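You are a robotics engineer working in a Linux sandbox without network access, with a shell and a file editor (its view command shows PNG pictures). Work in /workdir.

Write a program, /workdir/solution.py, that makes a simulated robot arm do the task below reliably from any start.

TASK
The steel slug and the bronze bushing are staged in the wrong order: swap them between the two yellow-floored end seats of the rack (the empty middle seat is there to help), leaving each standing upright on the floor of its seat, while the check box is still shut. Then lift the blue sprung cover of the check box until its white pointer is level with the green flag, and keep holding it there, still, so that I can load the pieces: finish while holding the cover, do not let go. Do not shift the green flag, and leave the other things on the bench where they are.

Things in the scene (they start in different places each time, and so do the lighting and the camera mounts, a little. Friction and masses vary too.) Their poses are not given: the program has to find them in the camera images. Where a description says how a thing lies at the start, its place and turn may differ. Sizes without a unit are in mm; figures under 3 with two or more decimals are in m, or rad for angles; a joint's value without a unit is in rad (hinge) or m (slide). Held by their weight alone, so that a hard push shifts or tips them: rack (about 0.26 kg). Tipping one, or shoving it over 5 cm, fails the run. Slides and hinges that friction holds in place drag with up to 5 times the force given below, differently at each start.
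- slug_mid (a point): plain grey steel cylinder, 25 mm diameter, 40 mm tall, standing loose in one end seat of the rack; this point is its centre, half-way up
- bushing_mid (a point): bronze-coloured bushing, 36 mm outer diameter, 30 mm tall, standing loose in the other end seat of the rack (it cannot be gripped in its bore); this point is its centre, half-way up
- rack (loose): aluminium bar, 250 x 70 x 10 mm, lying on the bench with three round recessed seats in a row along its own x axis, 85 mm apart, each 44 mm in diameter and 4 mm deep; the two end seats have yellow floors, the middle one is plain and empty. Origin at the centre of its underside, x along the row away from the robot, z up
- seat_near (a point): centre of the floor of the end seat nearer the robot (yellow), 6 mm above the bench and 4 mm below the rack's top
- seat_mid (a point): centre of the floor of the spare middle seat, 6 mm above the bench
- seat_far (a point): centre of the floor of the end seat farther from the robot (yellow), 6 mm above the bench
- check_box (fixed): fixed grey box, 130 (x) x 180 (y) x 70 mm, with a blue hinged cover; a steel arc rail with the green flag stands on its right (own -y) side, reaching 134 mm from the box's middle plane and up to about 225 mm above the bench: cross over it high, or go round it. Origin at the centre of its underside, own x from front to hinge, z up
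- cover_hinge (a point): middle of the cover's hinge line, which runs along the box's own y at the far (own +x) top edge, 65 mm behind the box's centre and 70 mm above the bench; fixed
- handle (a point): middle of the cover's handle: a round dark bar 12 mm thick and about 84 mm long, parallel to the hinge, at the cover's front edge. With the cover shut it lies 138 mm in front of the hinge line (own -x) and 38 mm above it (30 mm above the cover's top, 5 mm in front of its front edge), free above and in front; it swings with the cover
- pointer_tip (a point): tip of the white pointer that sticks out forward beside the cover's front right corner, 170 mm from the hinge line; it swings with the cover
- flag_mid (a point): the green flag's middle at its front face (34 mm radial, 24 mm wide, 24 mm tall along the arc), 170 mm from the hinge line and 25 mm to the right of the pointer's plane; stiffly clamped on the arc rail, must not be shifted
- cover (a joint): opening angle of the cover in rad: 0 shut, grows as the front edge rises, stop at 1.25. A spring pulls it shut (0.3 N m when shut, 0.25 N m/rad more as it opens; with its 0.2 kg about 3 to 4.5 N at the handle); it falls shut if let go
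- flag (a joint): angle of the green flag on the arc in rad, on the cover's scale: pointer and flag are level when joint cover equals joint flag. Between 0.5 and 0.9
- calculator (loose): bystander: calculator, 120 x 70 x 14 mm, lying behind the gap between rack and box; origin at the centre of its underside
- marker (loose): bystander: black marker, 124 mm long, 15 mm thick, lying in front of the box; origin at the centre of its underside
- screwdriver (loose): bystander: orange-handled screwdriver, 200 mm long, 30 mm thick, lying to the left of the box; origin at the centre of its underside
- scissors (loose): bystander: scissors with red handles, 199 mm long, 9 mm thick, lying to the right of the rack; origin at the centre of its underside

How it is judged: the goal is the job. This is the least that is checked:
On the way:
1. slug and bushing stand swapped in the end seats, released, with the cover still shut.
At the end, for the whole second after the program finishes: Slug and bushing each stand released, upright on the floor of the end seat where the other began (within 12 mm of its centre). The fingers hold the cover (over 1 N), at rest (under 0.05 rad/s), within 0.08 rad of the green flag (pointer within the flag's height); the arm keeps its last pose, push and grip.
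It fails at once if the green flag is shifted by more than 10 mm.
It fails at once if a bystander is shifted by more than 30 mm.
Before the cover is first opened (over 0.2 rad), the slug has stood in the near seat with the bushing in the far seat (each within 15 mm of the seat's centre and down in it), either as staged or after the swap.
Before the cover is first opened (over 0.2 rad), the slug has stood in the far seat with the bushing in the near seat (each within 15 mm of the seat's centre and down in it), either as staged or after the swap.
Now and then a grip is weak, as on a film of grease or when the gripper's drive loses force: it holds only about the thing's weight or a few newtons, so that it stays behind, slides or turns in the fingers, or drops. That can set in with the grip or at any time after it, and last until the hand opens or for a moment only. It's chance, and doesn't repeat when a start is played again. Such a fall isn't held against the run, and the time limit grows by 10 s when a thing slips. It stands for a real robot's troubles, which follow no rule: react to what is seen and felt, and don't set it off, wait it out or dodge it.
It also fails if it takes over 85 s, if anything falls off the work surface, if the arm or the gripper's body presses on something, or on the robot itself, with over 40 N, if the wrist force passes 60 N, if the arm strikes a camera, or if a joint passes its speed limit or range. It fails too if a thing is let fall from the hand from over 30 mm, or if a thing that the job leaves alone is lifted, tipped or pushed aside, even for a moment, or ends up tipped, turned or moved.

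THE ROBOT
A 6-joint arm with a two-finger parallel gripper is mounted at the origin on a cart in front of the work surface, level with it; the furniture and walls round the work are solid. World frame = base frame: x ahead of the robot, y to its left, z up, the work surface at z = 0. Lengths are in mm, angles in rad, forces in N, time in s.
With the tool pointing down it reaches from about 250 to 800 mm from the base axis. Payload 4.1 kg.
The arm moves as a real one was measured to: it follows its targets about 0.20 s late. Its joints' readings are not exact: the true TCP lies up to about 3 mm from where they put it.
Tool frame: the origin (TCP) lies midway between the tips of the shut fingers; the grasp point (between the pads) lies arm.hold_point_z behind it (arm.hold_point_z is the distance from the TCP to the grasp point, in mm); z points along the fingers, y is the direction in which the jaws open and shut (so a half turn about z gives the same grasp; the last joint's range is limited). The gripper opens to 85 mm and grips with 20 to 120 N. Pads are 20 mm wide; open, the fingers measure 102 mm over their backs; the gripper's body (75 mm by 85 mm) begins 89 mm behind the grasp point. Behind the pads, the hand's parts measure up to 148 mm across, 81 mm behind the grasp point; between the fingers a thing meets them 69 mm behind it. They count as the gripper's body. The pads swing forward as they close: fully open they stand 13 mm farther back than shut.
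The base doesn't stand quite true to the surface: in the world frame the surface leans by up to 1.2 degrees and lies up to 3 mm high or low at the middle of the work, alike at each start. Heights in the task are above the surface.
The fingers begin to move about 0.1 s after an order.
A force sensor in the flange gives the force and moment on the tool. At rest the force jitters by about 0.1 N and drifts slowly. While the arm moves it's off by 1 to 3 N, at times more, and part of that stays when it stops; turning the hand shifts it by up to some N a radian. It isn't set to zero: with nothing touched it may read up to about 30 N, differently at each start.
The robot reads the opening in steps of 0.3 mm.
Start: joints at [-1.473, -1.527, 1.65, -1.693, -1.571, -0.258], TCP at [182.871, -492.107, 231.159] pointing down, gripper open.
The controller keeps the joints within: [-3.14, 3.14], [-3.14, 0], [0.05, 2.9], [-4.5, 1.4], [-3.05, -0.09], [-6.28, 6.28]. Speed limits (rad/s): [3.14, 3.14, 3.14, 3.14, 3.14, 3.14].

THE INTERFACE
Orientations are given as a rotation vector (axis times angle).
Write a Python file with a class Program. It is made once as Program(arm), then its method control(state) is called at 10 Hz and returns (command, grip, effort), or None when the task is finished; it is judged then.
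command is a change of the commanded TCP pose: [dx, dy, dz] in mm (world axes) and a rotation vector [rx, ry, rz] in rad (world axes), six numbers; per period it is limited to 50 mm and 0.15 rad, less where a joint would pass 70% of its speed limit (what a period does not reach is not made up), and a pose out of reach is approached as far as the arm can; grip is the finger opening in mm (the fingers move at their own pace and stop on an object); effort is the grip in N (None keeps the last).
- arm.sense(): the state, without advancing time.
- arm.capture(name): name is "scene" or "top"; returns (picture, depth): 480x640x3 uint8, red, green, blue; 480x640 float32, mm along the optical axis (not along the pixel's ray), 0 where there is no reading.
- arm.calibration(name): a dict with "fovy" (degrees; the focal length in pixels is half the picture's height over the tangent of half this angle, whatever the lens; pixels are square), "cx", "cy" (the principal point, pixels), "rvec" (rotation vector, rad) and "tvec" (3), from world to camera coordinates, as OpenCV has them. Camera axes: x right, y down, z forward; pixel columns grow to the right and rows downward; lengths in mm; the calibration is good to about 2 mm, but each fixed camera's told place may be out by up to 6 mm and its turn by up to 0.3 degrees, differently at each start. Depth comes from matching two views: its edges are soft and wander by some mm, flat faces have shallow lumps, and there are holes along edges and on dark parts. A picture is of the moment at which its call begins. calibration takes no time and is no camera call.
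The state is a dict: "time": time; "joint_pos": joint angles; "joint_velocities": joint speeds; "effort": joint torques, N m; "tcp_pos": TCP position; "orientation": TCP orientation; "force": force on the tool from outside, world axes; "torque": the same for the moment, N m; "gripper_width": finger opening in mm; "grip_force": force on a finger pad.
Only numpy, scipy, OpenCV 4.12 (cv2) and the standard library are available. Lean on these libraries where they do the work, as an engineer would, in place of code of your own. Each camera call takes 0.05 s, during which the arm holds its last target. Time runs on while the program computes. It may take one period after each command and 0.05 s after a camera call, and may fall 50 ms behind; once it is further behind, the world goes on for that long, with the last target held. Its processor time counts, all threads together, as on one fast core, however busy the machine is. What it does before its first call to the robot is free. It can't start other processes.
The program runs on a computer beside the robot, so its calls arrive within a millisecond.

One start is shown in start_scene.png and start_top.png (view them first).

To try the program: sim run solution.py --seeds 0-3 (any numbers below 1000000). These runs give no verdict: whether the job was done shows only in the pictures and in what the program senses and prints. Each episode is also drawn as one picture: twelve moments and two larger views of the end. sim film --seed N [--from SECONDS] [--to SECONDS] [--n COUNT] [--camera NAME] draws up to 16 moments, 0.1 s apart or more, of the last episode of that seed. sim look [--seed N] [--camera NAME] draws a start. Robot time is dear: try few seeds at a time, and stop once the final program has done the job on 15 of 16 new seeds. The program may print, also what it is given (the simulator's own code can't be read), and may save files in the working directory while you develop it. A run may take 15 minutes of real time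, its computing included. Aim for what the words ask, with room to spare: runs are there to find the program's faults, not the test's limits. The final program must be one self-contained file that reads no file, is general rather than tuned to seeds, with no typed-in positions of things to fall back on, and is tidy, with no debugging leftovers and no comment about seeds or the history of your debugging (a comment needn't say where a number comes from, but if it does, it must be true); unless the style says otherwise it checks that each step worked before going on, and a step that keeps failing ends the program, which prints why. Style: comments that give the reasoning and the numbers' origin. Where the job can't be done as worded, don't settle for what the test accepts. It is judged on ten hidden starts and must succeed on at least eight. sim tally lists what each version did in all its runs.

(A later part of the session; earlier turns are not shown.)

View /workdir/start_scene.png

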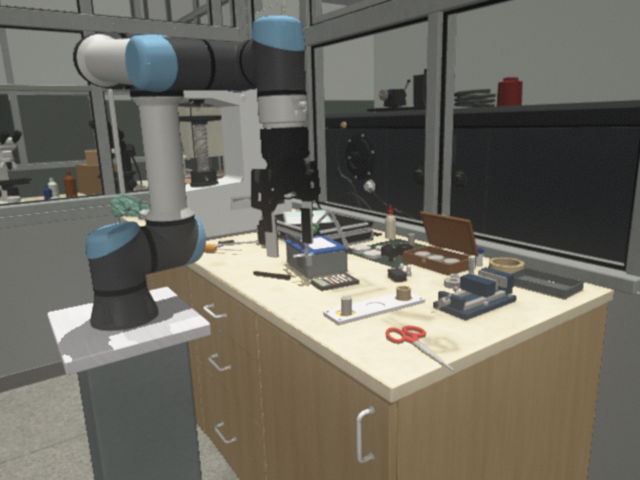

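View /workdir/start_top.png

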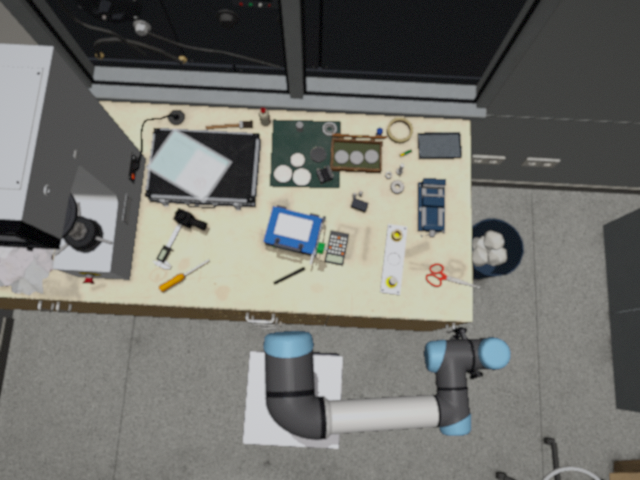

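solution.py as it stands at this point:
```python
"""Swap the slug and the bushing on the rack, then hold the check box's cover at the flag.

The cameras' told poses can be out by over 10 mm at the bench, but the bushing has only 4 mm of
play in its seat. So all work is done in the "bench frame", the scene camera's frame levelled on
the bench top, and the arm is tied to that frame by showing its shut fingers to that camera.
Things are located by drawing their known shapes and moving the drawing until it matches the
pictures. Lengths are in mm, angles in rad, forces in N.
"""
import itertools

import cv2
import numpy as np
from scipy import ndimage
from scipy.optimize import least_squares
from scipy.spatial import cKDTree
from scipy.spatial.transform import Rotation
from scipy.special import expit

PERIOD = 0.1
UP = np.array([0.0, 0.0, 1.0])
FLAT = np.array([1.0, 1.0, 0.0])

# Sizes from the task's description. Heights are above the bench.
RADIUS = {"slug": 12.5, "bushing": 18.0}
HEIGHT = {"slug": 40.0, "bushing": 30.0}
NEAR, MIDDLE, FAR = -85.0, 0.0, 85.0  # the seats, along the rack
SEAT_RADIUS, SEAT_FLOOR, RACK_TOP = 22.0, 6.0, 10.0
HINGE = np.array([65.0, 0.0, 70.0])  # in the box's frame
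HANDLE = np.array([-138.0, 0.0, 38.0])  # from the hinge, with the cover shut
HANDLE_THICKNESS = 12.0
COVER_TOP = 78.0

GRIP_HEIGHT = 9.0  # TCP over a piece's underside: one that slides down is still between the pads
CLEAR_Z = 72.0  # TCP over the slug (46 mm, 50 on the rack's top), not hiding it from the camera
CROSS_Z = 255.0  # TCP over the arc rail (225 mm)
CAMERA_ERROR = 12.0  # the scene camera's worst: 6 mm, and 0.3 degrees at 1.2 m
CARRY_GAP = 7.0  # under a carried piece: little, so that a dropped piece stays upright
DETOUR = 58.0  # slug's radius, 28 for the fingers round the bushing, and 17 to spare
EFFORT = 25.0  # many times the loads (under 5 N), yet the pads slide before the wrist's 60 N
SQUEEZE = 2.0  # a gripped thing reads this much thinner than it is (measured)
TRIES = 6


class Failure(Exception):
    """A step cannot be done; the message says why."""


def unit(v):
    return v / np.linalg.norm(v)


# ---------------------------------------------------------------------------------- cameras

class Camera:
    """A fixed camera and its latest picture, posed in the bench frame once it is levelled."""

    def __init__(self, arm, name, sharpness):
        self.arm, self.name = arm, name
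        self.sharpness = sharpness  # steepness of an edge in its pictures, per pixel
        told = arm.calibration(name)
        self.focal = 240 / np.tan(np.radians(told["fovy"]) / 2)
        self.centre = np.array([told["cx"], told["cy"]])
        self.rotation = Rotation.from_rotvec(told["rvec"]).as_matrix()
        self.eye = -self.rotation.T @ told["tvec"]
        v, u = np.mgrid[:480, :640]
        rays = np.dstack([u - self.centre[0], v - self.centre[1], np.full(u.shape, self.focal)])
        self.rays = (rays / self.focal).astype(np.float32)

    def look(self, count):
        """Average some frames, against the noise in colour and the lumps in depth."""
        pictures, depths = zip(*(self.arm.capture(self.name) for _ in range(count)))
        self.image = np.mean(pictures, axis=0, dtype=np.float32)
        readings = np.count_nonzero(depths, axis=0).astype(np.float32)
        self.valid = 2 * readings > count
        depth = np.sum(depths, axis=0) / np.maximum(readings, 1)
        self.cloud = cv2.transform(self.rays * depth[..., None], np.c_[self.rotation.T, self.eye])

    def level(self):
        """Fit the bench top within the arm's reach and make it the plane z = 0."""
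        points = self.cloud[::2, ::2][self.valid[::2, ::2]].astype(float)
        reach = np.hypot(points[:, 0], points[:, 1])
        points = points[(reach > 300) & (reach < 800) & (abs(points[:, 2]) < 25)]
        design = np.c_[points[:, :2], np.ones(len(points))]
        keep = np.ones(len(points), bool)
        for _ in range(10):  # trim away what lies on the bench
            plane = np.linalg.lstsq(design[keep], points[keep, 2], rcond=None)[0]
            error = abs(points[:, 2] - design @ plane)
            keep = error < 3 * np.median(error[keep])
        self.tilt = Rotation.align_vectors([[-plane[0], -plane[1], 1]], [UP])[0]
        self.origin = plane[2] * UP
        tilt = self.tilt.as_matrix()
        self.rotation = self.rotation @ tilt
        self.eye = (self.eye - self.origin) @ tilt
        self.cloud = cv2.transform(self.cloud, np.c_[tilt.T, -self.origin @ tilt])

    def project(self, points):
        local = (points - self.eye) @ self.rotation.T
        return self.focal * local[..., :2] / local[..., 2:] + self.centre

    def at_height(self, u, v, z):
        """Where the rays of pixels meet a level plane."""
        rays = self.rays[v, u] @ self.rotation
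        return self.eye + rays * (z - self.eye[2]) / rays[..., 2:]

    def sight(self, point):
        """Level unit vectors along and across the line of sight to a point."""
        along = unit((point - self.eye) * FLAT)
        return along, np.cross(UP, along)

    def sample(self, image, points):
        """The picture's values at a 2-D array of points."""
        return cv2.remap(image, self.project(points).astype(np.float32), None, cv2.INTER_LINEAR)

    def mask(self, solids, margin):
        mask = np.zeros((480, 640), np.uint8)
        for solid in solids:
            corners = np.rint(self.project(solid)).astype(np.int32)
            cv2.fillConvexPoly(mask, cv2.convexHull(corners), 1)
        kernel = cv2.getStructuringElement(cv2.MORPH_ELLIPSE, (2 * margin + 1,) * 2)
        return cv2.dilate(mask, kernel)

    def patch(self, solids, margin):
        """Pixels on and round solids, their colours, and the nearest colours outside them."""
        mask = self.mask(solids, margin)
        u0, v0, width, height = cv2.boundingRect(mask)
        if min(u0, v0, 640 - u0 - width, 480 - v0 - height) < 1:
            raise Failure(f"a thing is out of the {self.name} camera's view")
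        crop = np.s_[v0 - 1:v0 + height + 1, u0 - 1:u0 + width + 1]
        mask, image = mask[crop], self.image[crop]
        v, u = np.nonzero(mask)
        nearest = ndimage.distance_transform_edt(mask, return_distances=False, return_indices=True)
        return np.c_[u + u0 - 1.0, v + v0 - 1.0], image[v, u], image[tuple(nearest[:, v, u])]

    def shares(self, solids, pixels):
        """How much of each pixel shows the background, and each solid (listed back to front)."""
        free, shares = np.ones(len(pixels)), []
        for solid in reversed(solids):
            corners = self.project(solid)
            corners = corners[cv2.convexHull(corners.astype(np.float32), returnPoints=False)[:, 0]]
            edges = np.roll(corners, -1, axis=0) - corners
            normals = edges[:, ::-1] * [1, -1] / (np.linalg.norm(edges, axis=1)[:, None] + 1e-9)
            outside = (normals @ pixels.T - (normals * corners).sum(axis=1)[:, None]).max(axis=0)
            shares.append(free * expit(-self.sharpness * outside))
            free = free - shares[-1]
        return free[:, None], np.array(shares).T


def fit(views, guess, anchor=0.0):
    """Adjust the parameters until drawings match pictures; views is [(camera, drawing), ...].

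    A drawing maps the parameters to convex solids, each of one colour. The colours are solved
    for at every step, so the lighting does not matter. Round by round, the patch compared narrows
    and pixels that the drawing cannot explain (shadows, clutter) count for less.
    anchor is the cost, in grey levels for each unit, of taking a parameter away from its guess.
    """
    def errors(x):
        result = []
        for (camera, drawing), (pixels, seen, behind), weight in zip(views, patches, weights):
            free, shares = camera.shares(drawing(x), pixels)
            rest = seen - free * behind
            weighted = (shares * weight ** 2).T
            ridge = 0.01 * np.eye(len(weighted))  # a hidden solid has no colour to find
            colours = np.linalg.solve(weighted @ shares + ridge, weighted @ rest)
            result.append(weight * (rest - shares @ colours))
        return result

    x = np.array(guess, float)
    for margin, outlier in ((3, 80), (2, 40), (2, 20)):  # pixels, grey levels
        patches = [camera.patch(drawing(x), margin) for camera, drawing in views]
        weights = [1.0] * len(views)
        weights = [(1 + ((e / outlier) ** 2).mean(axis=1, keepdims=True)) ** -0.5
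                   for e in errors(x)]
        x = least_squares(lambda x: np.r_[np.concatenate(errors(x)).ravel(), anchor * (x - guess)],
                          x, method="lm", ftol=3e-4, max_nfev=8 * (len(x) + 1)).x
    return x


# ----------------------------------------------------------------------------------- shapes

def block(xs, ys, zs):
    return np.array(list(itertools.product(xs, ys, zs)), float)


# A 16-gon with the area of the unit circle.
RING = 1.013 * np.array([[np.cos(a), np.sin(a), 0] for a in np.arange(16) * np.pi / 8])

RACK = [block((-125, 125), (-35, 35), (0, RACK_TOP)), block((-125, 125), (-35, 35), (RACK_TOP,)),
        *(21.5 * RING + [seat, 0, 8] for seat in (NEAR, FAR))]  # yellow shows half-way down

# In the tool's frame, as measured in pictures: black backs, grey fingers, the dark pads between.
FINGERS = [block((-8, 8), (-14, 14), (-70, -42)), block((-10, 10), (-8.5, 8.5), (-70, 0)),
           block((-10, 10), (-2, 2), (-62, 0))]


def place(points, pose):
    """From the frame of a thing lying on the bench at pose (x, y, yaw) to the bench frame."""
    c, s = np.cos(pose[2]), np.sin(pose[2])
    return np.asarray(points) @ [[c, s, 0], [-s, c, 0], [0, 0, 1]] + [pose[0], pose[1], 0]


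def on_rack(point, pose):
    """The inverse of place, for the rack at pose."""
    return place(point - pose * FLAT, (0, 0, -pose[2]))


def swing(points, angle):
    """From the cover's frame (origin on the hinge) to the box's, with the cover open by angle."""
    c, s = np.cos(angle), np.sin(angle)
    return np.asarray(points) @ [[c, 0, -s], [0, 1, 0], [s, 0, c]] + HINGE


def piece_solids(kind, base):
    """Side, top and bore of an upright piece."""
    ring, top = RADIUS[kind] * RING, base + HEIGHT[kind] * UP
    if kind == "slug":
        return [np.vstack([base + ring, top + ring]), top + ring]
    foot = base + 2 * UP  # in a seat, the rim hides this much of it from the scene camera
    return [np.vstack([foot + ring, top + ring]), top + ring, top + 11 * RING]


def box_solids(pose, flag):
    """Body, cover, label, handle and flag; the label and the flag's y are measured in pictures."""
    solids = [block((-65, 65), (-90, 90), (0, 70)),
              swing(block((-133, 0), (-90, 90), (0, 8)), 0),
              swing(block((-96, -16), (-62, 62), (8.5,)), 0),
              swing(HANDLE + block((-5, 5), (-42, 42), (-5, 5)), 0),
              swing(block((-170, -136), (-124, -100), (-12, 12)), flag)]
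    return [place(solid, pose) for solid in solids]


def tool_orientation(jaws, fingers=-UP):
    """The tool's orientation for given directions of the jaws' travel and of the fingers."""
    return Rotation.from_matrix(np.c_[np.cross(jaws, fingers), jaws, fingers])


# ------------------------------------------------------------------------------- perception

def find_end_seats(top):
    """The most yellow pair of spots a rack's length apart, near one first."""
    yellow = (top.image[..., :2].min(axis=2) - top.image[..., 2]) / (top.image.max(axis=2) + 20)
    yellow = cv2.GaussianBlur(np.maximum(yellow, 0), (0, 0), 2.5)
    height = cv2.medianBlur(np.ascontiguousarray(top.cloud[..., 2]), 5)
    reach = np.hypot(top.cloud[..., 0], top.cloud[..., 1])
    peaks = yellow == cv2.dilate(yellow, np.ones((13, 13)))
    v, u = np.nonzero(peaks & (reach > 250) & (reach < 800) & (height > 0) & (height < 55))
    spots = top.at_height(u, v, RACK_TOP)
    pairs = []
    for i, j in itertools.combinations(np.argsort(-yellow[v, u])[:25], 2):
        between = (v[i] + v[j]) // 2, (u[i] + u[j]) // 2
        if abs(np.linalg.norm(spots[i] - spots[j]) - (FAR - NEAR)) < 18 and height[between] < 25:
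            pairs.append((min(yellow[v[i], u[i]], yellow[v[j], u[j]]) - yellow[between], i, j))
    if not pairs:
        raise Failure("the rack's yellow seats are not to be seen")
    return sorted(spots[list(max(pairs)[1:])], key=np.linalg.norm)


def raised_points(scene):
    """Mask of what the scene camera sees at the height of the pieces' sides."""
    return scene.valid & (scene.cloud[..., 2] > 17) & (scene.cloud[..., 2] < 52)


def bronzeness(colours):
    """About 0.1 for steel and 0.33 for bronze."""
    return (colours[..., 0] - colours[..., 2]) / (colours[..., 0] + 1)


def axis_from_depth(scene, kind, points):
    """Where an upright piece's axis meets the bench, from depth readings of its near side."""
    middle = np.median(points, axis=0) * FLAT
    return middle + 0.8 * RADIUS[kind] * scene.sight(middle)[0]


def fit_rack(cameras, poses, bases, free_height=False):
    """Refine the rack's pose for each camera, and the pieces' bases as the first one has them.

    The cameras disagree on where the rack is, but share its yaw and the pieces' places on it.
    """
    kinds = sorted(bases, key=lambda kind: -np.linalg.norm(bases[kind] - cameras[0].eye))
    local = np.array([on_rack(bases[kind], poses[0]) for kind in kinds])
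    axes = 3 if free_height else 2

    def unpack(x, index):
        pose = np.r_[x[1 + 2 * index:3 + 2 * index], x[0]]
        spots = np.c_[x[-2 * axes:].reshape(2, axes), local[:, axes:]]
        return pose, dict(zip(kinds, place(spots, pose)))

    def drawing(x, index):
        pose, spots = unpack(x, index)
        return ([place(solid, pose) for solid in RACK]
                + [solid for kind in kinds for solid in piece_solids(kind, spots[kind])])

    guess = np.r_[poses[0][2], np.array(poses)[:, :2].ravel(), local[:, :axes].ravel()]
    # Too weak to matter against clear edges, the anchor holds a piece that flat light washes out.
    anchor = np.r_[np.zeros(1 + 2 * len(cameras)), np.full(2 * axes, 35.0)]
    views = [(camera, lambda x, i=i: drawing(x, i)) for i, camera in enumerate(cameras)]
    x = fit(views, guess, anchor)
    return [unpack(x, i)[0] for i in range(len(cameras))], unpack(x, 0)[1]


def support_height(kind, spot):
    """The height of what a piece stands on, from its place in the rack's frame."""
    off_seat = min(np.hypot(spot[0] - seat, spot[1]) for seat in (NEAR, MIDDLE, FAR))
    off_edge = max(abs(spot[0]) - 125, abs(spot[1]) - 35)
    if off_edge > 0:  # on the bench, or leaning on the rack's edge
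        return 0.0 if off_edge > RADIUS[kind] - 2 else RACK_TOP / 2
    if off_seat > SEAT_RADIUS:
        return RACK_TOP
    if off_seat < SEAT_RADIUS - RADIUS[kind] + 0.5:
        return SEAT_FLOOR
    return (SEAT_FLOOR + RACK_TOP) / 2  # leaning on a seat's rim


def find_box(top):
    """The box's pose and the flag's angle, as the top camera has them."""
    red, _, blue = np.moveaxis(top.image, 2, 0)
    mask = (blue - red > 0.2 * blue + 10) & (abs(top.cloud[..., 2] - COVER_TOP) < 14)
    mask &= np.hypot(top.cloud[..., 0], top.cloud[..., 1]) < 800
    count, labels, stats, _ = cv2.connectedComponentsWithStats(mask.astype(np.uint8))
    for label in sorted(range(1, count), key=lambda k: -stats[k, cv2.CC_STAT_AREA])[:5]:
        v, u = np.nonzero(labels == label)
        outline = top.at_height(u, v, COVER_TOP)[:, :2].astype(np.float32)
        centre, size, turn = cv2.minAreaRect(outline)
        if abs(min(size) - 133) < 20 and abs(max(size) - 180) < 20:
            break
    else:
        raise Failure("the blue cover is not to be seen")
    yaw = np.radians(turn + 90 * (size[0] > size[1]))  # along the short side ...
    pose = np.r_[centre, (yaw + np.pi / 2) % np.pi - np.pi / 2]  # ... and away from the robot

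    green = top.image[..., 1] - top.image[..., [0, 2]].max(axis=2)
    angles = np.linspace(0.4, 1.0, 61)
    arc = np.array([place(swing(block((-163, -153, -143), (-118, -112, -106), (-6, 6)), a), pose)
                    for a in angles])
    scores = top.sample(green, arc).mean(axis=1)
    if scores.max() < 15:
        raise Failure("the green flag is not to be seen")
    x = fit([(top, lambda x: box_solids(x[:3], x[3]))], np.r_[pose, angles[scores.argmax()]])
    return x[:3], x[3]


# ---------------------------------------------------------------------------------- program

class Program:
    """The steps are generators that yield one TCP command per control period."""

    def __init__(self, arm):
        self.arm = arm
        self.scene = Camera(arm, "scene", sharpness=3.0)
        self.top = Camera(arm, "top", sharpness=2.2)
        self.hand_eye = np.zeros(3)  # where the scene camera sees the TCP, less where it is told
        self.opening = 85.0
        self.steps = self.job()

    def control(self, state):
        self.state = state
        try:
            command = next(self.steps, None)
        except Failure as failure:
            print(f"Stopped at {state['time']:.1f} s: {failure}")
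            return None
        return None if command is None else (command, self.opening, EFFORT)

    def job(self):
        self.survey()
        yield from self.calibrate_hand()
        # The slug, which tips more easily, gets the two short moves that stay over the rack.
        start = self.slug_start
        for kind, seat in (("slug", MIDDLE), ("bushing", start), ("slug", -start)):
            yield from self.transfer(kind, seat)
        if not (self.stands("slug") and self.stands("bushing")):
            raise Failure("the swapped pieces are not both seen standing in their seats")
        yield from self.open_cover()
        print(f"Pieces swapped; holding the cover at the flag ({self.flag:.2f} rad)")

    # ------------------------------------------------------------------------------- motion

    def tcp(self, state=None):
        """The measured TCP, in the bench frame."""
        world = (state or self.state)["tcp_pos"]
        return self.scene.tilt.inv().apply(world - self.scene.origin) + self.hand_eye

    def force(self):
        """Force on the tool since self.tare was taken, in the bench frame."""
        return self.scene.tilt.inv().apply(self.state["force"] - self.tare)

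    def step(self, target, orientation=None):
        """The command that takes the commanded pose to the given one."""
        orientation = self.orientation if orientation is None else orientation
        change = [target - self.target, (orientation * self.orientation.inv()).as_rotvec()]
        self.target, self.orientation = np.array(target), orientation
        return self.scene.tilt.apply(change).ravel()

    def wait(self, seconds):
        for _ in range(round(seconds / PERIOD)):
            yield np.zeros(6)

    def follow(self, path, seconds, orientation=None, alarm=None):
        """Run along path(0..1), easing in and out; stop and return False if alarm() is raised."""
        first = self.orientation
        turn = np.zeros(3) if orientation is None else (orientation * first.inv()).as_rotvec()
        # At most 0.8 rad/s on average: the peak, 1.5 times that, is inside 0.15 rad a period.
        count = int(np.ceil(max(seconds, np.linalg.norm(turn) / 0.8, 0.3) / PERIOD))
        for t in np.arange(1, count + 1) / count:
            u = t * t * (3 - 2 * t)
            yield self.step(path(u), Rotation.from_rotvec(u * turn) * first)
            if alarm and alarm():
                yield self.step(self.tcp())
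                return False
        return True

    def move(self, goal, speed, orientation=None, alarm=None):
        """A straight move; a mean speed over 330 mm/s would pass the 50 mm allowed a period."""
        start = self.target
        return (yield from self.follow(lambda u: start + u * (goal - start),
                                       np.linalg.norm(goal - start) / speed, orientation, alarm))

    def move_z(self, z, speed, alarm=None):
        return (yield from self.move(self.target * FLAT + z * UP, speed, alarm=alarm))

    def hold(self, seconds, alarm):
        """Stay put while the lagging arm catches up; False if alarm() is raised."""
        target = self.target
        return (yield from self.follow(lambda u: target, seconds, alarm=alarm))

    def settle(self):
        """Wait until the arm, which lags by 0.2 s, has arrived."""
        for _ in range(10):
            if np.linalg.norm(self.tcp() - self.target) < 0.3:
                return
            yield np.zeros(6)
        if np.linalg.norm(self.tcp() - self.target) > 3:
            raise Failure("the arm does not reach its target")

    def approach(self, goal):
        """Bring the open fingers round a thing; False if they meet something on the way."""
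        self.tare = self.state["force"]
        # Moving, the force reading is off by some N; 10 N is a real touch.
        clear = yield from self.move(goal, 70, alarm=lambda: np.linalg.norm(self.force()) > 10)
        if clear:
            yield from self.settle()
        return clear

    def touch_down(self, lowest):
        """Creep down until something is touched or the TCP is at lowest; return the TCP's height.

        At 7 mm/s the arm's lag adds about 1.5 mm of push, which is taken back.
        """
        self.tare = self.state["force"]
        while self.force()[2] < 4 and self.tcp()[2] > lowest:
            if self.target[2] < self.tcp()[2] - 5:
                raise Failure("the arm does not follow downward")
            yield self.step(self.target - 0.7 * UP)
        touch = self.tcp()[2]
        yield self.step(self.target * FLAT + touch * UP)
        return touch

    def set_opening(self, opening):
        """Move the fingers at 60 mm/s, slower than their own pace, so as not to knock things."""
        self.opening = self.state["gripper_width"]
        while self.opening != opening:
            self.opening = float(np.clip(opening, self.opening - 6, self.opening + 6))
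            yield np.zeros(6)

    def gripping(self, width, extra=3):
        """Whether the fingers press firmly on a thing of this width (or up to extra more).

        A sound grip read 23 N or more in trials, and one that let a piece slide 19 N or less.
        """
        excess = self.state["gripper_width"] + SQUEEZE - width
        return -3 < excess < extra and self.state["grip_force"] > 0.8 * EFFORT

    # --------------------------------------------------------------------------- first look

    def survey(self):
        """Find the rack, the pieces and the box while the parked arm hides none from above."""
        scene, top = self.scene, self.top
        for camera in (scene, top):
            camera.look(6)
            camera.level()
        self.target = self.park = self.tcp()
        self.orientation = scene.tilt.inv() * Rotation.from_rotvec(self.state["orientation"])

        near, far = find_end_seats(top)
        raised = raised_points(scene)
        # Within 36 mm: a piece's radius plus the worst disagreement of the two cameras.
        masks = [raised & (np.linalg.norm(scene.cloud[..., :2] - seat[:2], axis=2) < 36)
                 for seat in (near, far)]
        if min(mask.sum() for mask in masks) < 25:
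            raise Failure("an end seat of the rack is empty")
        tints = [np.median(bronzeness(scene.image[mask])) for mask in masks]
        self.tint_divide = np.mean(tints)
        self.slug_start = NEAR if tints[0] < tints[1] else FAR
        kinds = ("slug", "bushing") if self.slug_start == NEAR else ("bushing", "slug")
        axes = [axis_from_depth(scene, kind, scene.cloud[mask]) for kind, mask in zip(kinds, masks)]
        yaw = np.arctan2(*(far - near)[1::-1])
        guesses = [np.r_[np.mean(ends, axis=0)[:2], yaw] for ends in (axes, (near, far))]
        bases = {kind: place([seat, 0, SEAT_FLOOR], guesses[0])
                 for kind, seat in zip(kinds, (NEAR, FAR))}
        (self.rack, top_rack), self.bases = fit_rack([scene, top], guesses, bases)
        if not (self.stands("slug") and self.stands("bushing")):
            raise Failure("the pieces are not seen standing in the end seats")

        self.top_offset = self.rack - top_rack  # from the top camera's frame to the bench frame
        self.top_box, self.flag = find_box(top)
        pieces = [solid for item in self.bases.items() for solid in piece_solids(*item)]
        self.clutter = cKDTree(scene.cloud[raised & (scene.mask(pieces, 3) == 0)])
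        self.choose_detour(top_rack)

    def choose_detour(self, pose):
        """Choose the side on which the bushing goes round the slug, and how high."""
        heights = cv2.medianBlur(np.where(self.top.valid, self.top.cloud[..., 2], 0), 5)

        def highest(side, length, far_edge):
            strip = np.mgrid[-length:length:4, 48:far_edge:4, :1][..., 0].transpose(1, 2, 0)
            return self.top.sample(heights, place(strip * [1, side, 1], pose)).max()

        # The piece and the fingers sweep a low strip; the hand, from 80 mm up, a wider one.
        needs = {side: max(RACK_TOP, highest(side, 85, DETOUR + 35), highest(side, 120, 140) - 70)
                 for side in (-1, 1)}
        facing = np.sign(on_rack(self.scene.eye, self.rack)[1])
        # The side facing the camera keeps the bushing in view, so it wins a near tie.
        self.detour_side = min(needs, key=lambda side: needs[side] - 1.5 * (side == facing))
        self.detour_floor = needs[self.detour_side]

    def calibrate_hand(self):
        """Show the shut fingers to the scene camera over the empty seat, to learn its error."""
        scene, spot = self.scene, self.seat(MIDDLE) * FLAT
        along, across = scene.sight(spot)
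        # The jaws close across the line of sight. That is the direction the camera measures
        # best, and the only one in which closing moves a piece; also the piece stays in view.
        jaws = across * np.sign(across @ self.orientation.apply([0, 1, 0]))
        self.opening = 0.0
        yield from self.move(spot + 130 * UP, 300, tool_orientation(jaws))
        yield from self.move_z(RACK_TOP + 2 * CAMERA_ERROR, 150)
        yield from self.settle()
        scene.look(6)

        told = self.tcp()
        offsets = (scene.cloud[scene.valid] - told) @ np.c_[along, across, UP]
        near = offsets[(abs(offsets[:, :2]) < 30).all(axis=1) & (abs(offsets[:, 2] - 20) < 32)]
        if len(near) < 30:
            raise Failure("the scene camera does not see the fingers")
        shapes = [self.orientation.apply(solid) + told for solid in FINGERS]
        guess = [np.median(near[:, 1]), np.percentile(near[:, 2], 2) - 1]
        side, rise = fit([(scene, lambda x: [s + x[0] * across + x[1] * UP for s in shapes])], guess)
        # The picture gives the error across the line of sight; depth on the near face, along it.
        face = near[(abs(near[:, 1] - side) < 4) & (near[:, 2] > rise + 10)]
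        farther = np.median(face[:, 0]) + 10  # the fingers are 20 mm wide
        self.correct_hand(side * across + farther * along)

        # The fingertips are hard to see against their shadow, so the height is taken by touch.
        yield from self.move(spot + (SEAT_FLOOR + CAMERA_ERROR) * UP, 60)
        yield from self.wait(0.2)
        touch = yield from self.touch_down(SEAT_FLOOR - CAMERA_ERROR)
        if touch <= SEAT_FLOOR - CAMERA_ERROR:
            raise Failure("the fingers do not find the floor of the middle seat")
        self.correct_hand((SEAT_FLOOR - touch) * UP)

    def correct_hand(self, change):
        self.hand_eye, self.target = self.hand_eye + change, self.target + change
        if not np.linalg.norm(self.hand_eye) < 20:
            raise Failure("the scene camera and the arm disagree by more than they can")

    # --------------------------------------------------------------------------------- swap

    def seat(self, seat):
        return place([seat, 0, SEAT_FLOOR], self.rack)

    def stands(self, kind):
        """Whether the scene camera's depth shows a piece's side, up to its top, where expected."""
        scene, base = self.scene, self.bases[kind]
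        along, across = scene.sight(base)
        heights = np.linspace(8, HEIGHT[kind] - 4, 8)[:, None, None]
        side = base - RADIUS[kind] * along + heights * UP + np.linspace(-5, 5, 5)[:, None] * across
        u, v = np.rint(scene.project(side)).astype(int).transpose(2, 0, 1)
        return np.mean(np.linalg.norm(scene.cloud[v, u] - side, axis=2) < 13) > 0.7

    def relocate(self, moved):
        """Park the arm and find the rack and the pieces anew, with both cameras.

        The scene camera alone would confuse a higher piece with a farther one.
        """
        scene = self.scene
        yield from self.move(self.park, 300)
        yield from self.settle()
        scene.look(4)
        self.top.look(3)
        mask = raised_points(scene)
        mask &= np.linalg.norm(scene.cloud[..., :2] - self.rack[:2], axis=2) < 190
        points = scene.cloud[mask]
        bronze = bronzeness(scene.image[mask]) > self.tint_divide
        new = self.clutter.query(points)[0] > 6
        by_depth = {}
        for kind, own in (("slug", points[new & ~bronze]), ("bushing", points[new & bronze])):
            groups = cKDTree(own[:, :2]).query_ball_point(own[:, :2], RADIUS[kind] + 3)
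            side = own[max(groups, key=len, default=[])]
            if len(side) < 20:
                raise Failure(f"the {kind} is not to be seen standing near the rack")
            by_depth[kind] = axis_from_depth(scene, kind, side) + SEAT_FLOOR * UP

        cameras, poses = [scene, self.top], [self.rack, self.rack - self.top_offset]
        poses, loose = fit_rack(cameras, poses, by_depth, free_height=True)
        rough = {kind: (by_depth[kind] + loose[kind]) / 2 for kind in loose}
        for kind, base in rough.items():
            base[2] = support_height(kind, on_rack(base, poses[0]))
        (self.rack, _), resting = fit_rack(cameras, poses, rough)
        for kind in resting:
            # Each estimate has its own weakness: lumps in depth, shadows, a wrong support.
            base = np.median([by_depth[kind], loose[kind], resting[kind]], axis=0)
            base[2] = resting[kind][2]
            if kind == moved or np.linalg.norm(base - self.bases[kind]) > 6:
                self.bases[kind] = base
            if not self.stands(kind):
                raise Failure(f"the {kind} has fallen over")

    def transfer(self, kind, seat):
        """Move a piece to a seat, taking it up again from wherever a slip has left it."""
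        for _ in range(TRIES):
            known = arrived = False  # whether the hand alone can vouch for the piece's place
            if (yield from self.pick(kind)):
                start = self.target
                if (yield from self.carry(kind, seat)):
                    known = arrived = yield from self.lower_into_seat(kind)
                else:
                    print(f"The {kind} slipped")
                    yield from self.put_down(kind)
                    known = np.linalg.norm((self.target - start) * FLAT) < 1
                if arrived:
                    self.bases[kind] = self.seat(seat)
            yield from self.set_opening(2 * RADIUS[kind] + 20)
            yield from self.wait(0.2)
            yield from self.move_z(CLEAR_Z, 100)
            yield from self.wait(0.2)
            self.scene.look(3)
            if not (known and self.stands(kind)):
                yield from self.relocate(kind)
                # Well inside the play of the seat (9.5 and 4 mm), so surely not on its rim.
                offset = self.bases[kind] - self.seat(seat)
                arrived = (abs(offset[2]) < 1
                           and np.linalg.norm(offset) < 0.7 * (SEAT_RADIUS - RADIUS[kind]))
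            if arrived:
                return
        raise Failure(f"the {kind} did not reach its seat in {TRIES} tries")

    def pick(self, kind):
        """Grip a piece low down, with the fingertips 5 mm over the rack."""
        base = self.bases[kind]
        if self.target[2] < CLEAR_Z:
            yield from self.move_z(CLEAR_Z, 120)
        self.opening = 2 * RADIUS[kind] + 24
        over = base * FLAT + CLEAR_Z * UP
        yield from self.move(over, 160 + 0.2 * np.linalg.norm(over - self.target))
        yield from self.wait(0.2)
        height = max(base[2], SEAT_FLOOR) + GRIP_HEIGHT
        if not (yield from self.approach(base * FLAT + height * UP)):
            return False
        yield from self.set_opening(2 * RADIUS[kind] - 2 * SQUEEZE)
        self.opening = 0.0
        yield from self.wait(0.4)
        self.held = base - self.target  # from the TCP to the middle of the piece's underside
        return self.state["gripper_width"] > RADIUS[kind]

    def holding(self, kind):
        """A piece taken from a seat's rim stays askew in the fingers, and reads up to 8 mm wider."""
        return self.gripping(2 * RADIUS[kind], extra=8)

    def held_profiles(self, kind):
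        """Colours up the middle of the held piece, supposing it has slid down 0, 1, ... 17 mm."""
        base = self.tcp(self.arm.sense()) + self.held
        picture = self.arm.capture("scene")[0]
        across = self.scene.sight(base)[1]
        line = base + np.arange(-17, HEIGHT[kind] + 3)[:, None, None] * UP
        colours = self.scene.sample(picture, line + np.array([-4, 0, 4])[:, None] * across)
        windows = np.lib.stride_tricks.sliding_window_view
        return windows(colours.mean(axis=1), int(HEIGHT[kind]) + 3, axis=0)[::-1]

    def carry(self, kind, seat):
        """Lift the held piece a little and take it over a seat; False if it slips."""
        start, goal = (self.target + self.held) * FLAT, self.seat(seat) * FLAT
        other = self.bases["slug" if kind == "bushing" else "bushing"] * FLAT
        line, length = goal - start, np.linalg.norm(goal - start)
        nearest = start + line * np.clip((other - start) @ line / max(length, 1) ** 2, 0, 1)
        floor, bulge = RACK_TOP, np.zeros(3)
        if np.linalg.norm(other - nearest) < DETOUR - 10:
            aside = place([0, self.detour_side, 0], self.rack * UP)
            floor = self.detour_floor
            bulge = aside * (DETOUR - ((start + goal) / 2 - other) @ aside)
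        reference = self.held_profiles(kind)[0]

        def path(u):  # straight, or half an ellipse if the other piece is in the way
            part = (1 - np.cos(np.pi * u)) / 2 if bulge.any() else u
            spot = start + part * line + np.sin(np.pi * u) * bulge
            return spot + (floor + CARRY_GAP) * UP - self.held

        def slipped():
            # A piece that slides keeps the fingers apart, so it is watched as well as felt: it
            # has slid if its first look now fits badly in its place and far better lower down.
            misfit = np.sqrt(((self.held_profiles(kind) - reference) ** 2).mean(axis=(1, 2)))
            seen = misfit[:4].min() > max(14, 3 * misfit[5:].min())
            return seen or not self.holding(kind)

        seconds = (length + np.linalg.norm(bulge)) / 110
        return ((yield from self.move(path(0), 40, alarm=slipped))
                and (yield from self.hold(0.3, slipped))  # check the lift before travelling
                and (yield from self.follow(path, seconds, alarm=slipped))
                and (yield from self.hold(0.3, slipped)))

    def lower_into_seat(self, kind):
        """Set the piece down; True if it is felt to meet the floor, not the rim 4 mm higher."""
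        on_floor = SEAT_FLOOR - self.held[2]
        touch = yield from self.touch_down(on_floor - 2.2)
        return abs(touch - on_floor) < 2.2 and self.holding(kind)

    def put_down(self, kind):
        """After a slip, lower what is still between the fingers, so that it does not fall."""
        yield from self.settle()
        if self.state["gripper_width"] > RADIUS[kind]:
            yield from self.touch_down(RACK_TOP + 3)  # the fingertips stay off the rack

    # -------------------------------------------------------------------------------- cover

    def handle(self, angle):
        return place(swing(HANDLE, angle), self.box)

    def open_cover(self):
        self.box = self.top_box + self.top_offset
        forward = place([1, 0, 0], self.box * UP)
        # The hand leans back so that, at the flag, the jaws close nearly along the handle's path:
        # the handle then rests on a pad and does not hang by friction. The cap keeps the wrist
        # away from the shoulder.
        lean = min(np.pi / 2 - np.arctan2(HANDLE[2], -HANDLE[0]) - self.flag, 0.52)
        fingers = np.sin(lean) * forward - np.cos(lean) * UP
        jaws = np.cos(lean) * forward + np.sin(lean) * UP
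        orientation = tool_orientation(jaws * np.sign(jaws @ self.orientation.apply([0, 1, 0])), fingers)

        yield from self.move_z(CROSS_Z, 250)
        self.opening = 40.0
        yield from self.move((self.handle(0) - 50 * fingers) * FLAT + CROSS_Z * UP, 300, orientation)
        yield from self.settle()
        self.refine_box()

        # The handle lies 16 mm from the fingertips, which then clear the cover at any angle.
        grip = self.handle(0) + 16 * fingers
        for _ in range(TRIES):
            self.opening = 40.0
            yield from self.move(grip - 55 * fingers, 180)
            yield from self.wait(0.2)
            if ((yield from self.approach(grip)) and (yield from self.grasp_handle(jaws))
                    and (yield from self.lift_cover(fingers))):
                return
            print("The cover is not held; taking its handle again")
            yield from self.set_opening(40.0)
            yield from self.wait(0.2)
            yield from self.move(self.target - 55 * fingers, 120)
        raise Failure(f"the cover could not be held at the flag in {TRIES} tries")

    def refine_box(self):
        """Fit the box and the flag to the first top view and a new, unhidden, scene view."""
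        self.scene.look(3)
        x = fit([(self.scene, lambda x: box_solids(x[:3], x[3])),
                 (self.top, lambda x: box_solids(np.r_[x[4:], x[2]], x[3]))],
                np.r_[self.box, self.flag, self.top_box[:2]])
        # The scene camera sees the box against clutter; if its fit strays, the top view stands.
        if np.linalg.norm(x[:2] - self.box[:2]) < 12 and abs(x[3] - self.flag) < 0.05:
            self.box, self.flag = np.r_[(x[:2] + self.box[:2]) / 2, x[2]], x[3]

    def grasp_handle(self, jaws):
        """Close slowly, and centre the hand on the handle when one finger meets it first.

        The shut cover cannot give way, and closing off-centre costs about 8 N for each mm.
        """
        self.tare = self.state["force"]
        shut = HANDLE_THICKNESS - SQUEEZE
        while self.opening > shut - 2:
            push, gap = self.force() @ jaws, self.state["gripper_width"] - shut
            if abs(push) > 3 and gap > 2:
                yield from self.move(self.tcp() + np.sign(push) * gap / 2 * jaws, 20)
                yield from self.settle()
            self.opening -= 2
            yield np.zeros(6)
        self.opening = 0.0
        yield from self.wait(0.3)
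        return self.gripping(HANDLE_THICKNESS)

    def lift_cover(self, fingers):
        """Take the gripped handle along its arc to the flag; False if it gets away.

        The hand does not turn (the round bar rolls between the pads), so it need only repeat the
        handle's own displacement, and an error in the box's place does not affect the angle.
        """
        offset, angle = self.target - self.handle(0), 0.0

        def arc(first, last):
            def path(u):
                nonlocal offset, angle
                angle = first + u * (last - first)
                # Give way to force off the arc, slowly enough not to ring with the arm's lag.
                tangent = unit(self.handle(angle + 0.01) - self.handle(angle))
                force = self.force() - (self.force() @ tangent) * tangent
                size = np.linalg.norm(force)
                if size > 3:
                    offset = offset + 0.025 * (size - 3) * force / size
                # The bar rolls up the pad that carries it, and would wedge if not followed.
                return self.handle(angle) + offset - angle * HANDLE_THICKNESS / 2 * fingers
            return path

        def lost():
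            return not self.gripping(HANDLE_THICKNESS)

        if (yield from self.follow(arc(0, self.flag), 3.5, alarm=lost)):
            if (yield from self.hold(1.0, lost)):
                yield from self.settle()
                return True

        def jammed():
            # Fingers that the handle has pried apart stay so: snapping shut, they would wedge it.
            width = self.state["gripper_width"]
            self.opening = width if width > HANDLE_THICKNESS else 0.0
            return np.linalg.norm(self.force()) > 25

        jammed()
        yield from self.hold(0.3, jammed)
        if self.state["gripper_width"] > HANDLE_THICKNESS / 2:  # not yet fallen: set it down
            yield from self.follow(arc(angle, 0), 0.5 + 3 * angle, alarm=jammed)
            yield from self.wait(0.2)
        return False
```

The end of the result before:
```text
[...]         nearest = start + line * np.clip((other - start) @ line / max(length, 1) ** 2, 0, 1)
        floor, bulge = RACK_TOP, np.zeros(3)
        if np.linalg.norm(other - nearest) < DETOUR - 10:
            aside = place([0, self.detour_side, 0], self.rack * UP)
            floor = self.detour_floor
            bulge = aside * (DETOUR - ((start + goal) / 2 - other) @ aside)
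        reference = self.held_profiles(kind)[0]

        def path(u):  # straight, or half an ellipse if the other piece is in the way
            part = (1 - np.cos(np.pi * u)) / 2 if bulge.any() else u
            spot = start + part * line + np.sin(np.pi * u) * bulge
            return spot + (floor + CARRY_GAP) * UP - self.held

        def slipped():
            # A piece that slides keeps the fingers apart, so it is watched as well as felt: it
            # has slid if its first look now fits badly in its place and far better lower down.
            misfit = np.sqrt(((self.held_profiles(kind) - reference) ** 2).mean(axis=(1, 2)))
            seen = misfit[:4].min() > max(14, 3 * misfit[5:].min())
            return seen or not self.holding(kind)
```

```bash
cd /workdir; python3 - <<'E'
s=open('solution.py').read()
def rep(a,b):
    global s
    assert a in s,a
    s=s.replace(a,b)
rep("# many times the loads (under 5 N), yet the pads slide before the wrist's 60 N","# five times the largest load, the cover's 4.5 N")
rep("A sound grip read 23 N or more in trials, and one that let a piece slide 19 N or less.","The force limit lies between those measured for sound grips (22 N up) and sliding ones (19).")
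rep("adds about 1.5 mm of push, which","adds about 1 mm of push (some 10 N), which")
rep("plus the worst disagreement of the two cameras","plus as much again for the two cameras' disagreement")
rep('''"""A piece taken from a seat's rim stays askew in the fingers, and reads up to 8 mm wider."""''','''"""A piece taken from a seat's rim stays askew in the fingers, so it may read wider."""''')
rep("""        side, rise = fit([(scene, lambda x: [s + x[0] * across + x[1] * UP for s in shapes])], guess)""","""        side, rise = fit([(scene, lambda x: [s + x @ [across, UP] for s in shapes])], guess)""")
rep('''        return np.mean(np.linalg.norm(scene.cloud[v, u] - side, axis=2) < 13) > 0.7
''','''        gaps = (scene.cloud[v, u] - side) @ along
        gaps = gaps[gaps > -25]  # the rest is hidden by something nearer, or has no reading
        return len(gaps) >= 10 and np.mean(abs(gaps) < 12) > 0.7
''')
rep('''        if not (self.stands("slug") and self.stands("bushing")):
            raise Failure("the swapped pieces are not both seen standing in their seats")
''','''        for kind, seat in (("bushing", start), ("slug", -start)):
            offset = np.linalg.norm(self.bases[kind] - self.seat(seat))
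            if offset > SEAT_RADIUS - RADIUS[kind] + 1 or not self.stands(kind):
                raise Failure(f"the {kind} is not seen standing in its new seat")
''')
rep("def move_z(self, z, speed, alarm=None):\n        return (yield from self.move(self.target * FLAT + z * UP, speed, alarm=alarm))","def move_z(self, z, speed):\n        yield from self.move(self.target * FLAT + z * UP, speed)")
rep("""        orientation = tool_orientation(jaws * np.sign(jaws @ self.orientation.apply([0, 1, 0])), fingers)
""","""        nearer = np.sign(jaws @ self.orientation.apply([0, 1, 0]))  # a half turn is the same grasp
""")
rep("""        yield from self.move((self.handle(0) - 50 * fingers) * FLAT + CROSS_Z * UP, 300, orientation)
""","""        yield from self.move((self.handle(0) - 50 * fingers) * FLAT + CROSS_Z * UP, 300,
                             tool_orientation(nearer * jaws, fingers))
""")
rep("    return x[:3], x[3]\n","    return x[:3], x[3]\n")
open('solution.py','w').write(s)
E
awk 'length>100{print FILENAME": "FNR}' solution.py; sed -n '/def lower_into_seat/,$p' solution.py; sim run solution.py --seeds 20,100-102
```

```text
    def lower_into_seat(self, kind):
        """Set the piece down; True if it is felt to meet the floor, not the rim 4 mm higher."""
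        on_floor = SEAT_FLOOR - self.held[2]
        touch = yield from self.touch_down(on_floor - 2.2)
        return abs(touch - on_floor) < 2.2 and self.holding(kind)

    def put_down(self, kind):
        """After a slip, lower what is still between the fingers, so that it does not fall."""
        yield from self.settle()
        if self.state["gripper_width"] > RADIUS[kind]:
            yield from self.touch_down(RACK_TOP + 3)  # the fingertips stay off the rack

    # -------------------------------------------------------------------------------- cover

    def handle(self, angle):
        return place(swing(HANDLE, angle), self.box)

    def open_cover(self):
        self.box = self.top_box + self.top_offset
        forward = place([1, 0, 0], self.box * UP)
        # The hand leans back so that, at the flag, the jaws close nearly along the handle's path:
        # the handle then rests on a pad and does not hang by friction. The cap keeps the wrist
        # away from the shoulder.
        lean = min(np.pi / 2 - np.arctan2(HANDLE[2], -HANDLE[0]) - self.flag, 0.52)
        fingers = np.sin(lean) * forward - np.cos(lean) * UP
        jaws = np.cos(lean) * forward + np.sin(lean) * UP
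        nearer = np.sign(jaws @ self.orientation.apply([0, 1, 0]))  # a half turn is the same grasp

        yield from self.move_z(CROSS_Z, 250)
        self.opening = 40.0
        yield from self.move((self.handle(0) - 50 * fingers) * FLAT + CROSS_Z * UP, 300,
                             tool_orientation(nearer * jaws, fingers))
        yield from self.settle()
        self.refine_box()

        # The handle lies 16 mm from the fingertips, which then clear the cover at any angle.
        grip = self.handle(0) + 16 * fingers
        for _ in range(TRIES):
            self.opening = 40.0
            yield from self.move(grip - 55 * fingers, 180)
            yield from self.wait(0.2)
            if ((yield from self.approach(grip)) and (yield from self.grasp_handle(jaws))
                    and (yield from self.lift_cover(fingers))):
                return
            print("The cover is not held; taking its handle again")
            yield from self.set_opening(40.0)
            yield from self.wait(0.2)
            yield from self.move(self.target - 55 * fingers, 120)
        raise Failure(f"the cover could not be held at the flag in {TRIES} tries")

    def refine_box(self):
        """Fit the box and the flag to the first top view and a new, unhidden, scene view."""
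        self.scene.look(3)
        x = fit([(self.scene, lambda x: box_solids(x[:3], x[3])),
                 (self.top, lambda x: box_solids(np.r_[x[4:], x[2]], x[3]))],
                np.r_[self.box, self.flag, self.top_box[:2]])
        # The scene camera sees the box against clutter; if its fit strays, the top view stands.
        if np.linalg.norm(x[:2] - self.box[:2]) < 12 and abs(x[3] - self.flag) < 0.05:
            self.box, self.flag = np.r_[(x[:2] + self.box[:2]) / 2, x[2]], x[3]

    def grasp_handle(self, jaws):
        """Close slowly, and centre the hand on the handle when one finger meets it first.

        The shut cover cannot give way, and closing off-centre costs about 8 N for each mm.
        """
        self.tare = self.state["force"]
        shut = HANDLE_THICKNESS - SQUEEZE
        while self.opening > shut - 2:
            push, gap = self.force() @ jaws, self.state["gripper_width"] - shut
            if abs(push) > 3 and gap > 2:
                yield from self.move(self.tcp() + np.sign(push) * gap / 2 * jaws, 20)
                yield from self.settle()
            self.opening -= 2
            yield np.zeros(6)
        self.opening = 0.0
        yield from self.wait(0.3)
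        return self.gripping(HANDLE_THICKNESS)

    def lift_cover(self, fingers):
        """Take the gripped handle along its arc to the flag; False if it gets away.

        The hand does not turn (the round bar rolls between the pads), so it need only repeat the
        handle's own displacement, and an error in the box's place does not affect the angle.
        """
        offset, angle = self.target - self.handle(0), 0.0

        def arc(first, last):
            def path(u):
                nonlocal offset, angle
                angle = first + u * (last - first)
                # Give way to force off the arc, slowly enough not to ring with the arm's lag.
                tangent = unit(self.handle(angle + 0.01) - self.handle(angle))
                force = self.force() - (self.force() @ tangent) * tangent
                size = np.linalg.norm(force)
                if size > 3:
                    offset = offset + 0.025 * (size - 3) * force / size
                # The bar rolls up the pad that carries it, and would wedge if not followed.
                return self.handle(angle) + offset - angle * HANDLE_THICKNESS / 2 * fingers
            return path

        def lost():
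            return not self.gripping(HANDLE_THICKNESS)

        if (yield from self.follow(arc(0, self.flag), 3.5, alarm=lost)):
            if (yield from self.hold(1.0, lost)):
                yield from self.settle()
                return True

        def jammed():
            # Fingers that the handle has pried apart stay so: snapping shut, they would wedge it.
            width = self.state["gripper_width"]
            self.opening = width if width > HANDLE_THICKNESS else 0.0
            return np.linalg.norm(self.force()) > 25

        jammed()
        yield from self.hold(0.3, jammed)
        if self.state["gripper_width"] > HANDLE_THICKNESS / 2:  # not yet fallen: set it down
            yield from self.follow(arc(angle, 0), 0.5 + 3 * angle, alarm=jammed)
            yield from self.wait(0.2)
        return False
seed 20: ran (76.46 s, 1.61 s of it while the program computed)
  peaks (forces smoothed over 0.04 s; joint_speed as a share of its limit): {'wrist_N': 16.01, 'joint_speed': 0.6}
  printed:
    The bushing slipped
    The slug slipped
    Pieces swapped; holding the cover at the flag (0.53 rad)
seed 100: ran (50.53 s, 0.47 s of it while the program computed)
  peaks (forces smoothed over 0.04 s; joint_speed as a share of its limit): {'wrist_N': 13.35, 'joint_speed': 0.58}
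  printed:
    Pieces swapped; holding the cover at the flag (0.73 rad)
seed 101: ran (48.64 s, 0.39 s of it while the program computed)
  peaks (forces smoothed over 0.04 s; joint_speed as a share of its limit): {'wrist_N': 12.69, 'joint_speed': 0.57}
  printed:
    Pieces swapped; holding the cover at the flag (0.67 rad)
seed 102: ran (51.21 s, 0.71 s of it while the program computed)
  peaks (forces smoothed over 0.04 s; joint_speed as a share of its limit): {'wrist_N': 18.3, 'joint_speed': 0.58}
  printed:
    Pieces swapped; holding the cover at the flag (0.57 rad)
seed 20 drawn, picture: /workdir/pics/film_45_20.png
seed 100 drawn, picture: /workdir/pics/film_45_100.png
seed 101 drawn, picture: /workdir/pics/film_45_101.png
seed 102 drawn, picture: /workdir/pics/film_45_102.png
4 run
```

```bash
cd /workdir; cat > ends.py <<'E'
import cv2,sys,glob,os,numpy as np
T=[]
for s in sys.argv[1:]:
    im=cv2.imread(max(glob.glob(f'pics/film_*_{s}.png'),key=os.path.getmtime))
    a=cv2.resize(im[835:1005,200:440],None,fx=2.6,fy=2.6,interpolation=cv2.INTER_CUBIC);b=cv2.resize(im[850:1020,810:1030],None,fx=2.6,fy=2.6,interpolation=cv2.INTER_CUBIC)
    t=np.hstack([a,b]);cv2.putText(t,s,(5,25),0,.9,(0,0,255),2);T.append(t)
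cv2.imwrite('pics/E.png',np.vstack(T))
E
python3 ends.py 20 100 101 102
```

View /workdir/pics/E.png

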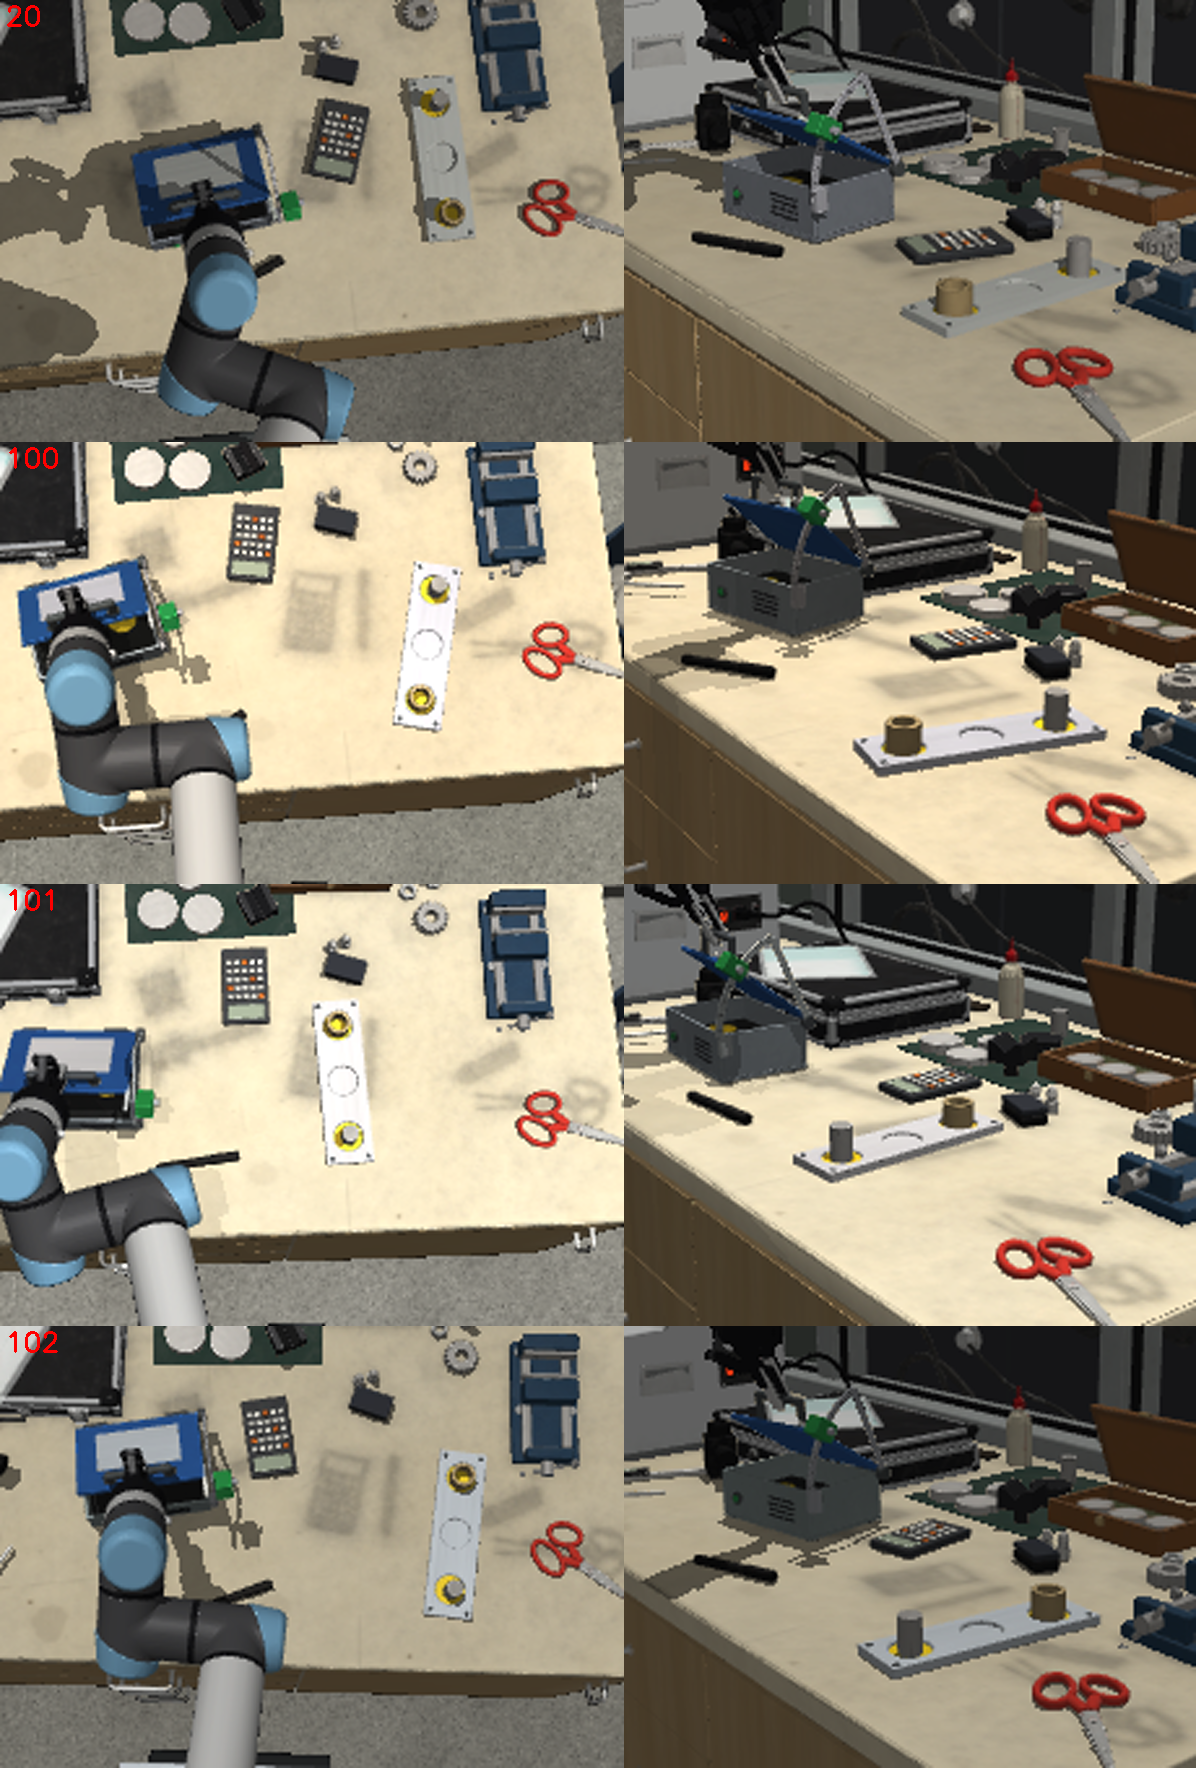

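```bash
cd /workdir; sed 's/^            return seen or not self.holding(kind)/            if seen or misfit[:4].min() > 10 or not self.holding(kind): print(kind, round(self.state["time"],1), seen, misfit.round(), self.state["grip_force"])\n&/' solution.py > dev.py; sim run dev.py --seeds 20; sim run solution.py --seeds 103-106
```

```text
seed 20: ran (49.98 s, 0.63 s of it while the program computed)
  peaks (forces smoothed over 0.04 s; joint_speed as a share of its limit): {'wrist_N': 16.04, 'joint_speed': 0.6}
  printed:
    bushing 21.7 False [12. 14. 15. 16. 17. 18. 19. 19. 20. 21. 22. 22. 23. 23. 24. 25. 25. 26.] 25.760331729325117
    bushing 21.8 False [11. 12. 13. 14. 16. 17. 18. 20. 22. 24. 25. 27. 28. 29. 30. 31. 32. 32.] 25.763208265452704
    Pieces swapped; holding the cover at the flag (0.53 rad)
seed 20 drawn, picture: /workdir/pics/film_46_20.png
1 run
seed 103: ran (48.93 s, 0.57 s of it while the program computed)
  peaks (forces smoothed over 0.04 s; joint_speed as a share of its limit): {'wrist_N': 14.81, 'joint_speed': 0.6}
  printed:
    Pieces swapped; holding the cover at the flag (0.54 rad)
seed 104: ran (48.68 s, 0.62 s of it while the program computed)
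  peaks (forces smoothed over 0.04 s; joint_speed as a share of its limit): {'wrist_N': 18.59, 'joint_speed': 0.6}
  printed:
    Pieces swapped; holding the cover at the flag (0.63 rad)
seed 105: ran (50.95 s, 0.4 s of it while the program computed)
  peaks (forces smoothed over 0.04 s; joint_speed as a share of its limit): {'wrist_N': 22.69, 'joint_speed': 0.61}
  printed:
    Pieces swapped; holding the cover at the flag (0.73 rad)
seed 106: ran (51.47 s, 0.82 s of it while the program computed)
  peaks (forces smoothed over 0.04 s; joint_speed as a share of its limit): {'wrist_N': 19.73, 'joint_speed': 0.59}
  printed:
    Pieces swapped; holding the cover at the flag (0.67 rad)
seed 103 drawn, picture: /workdir/pics/film_50_103.png
seed 104 drawn, picture: /workdir/pics/film_50_104.png
seed 105 drawn, picture: /workdir/pics/film_50_105.png
seed 106 drawn, picture: /workdir/pics/film_50_106.png
4 run
```

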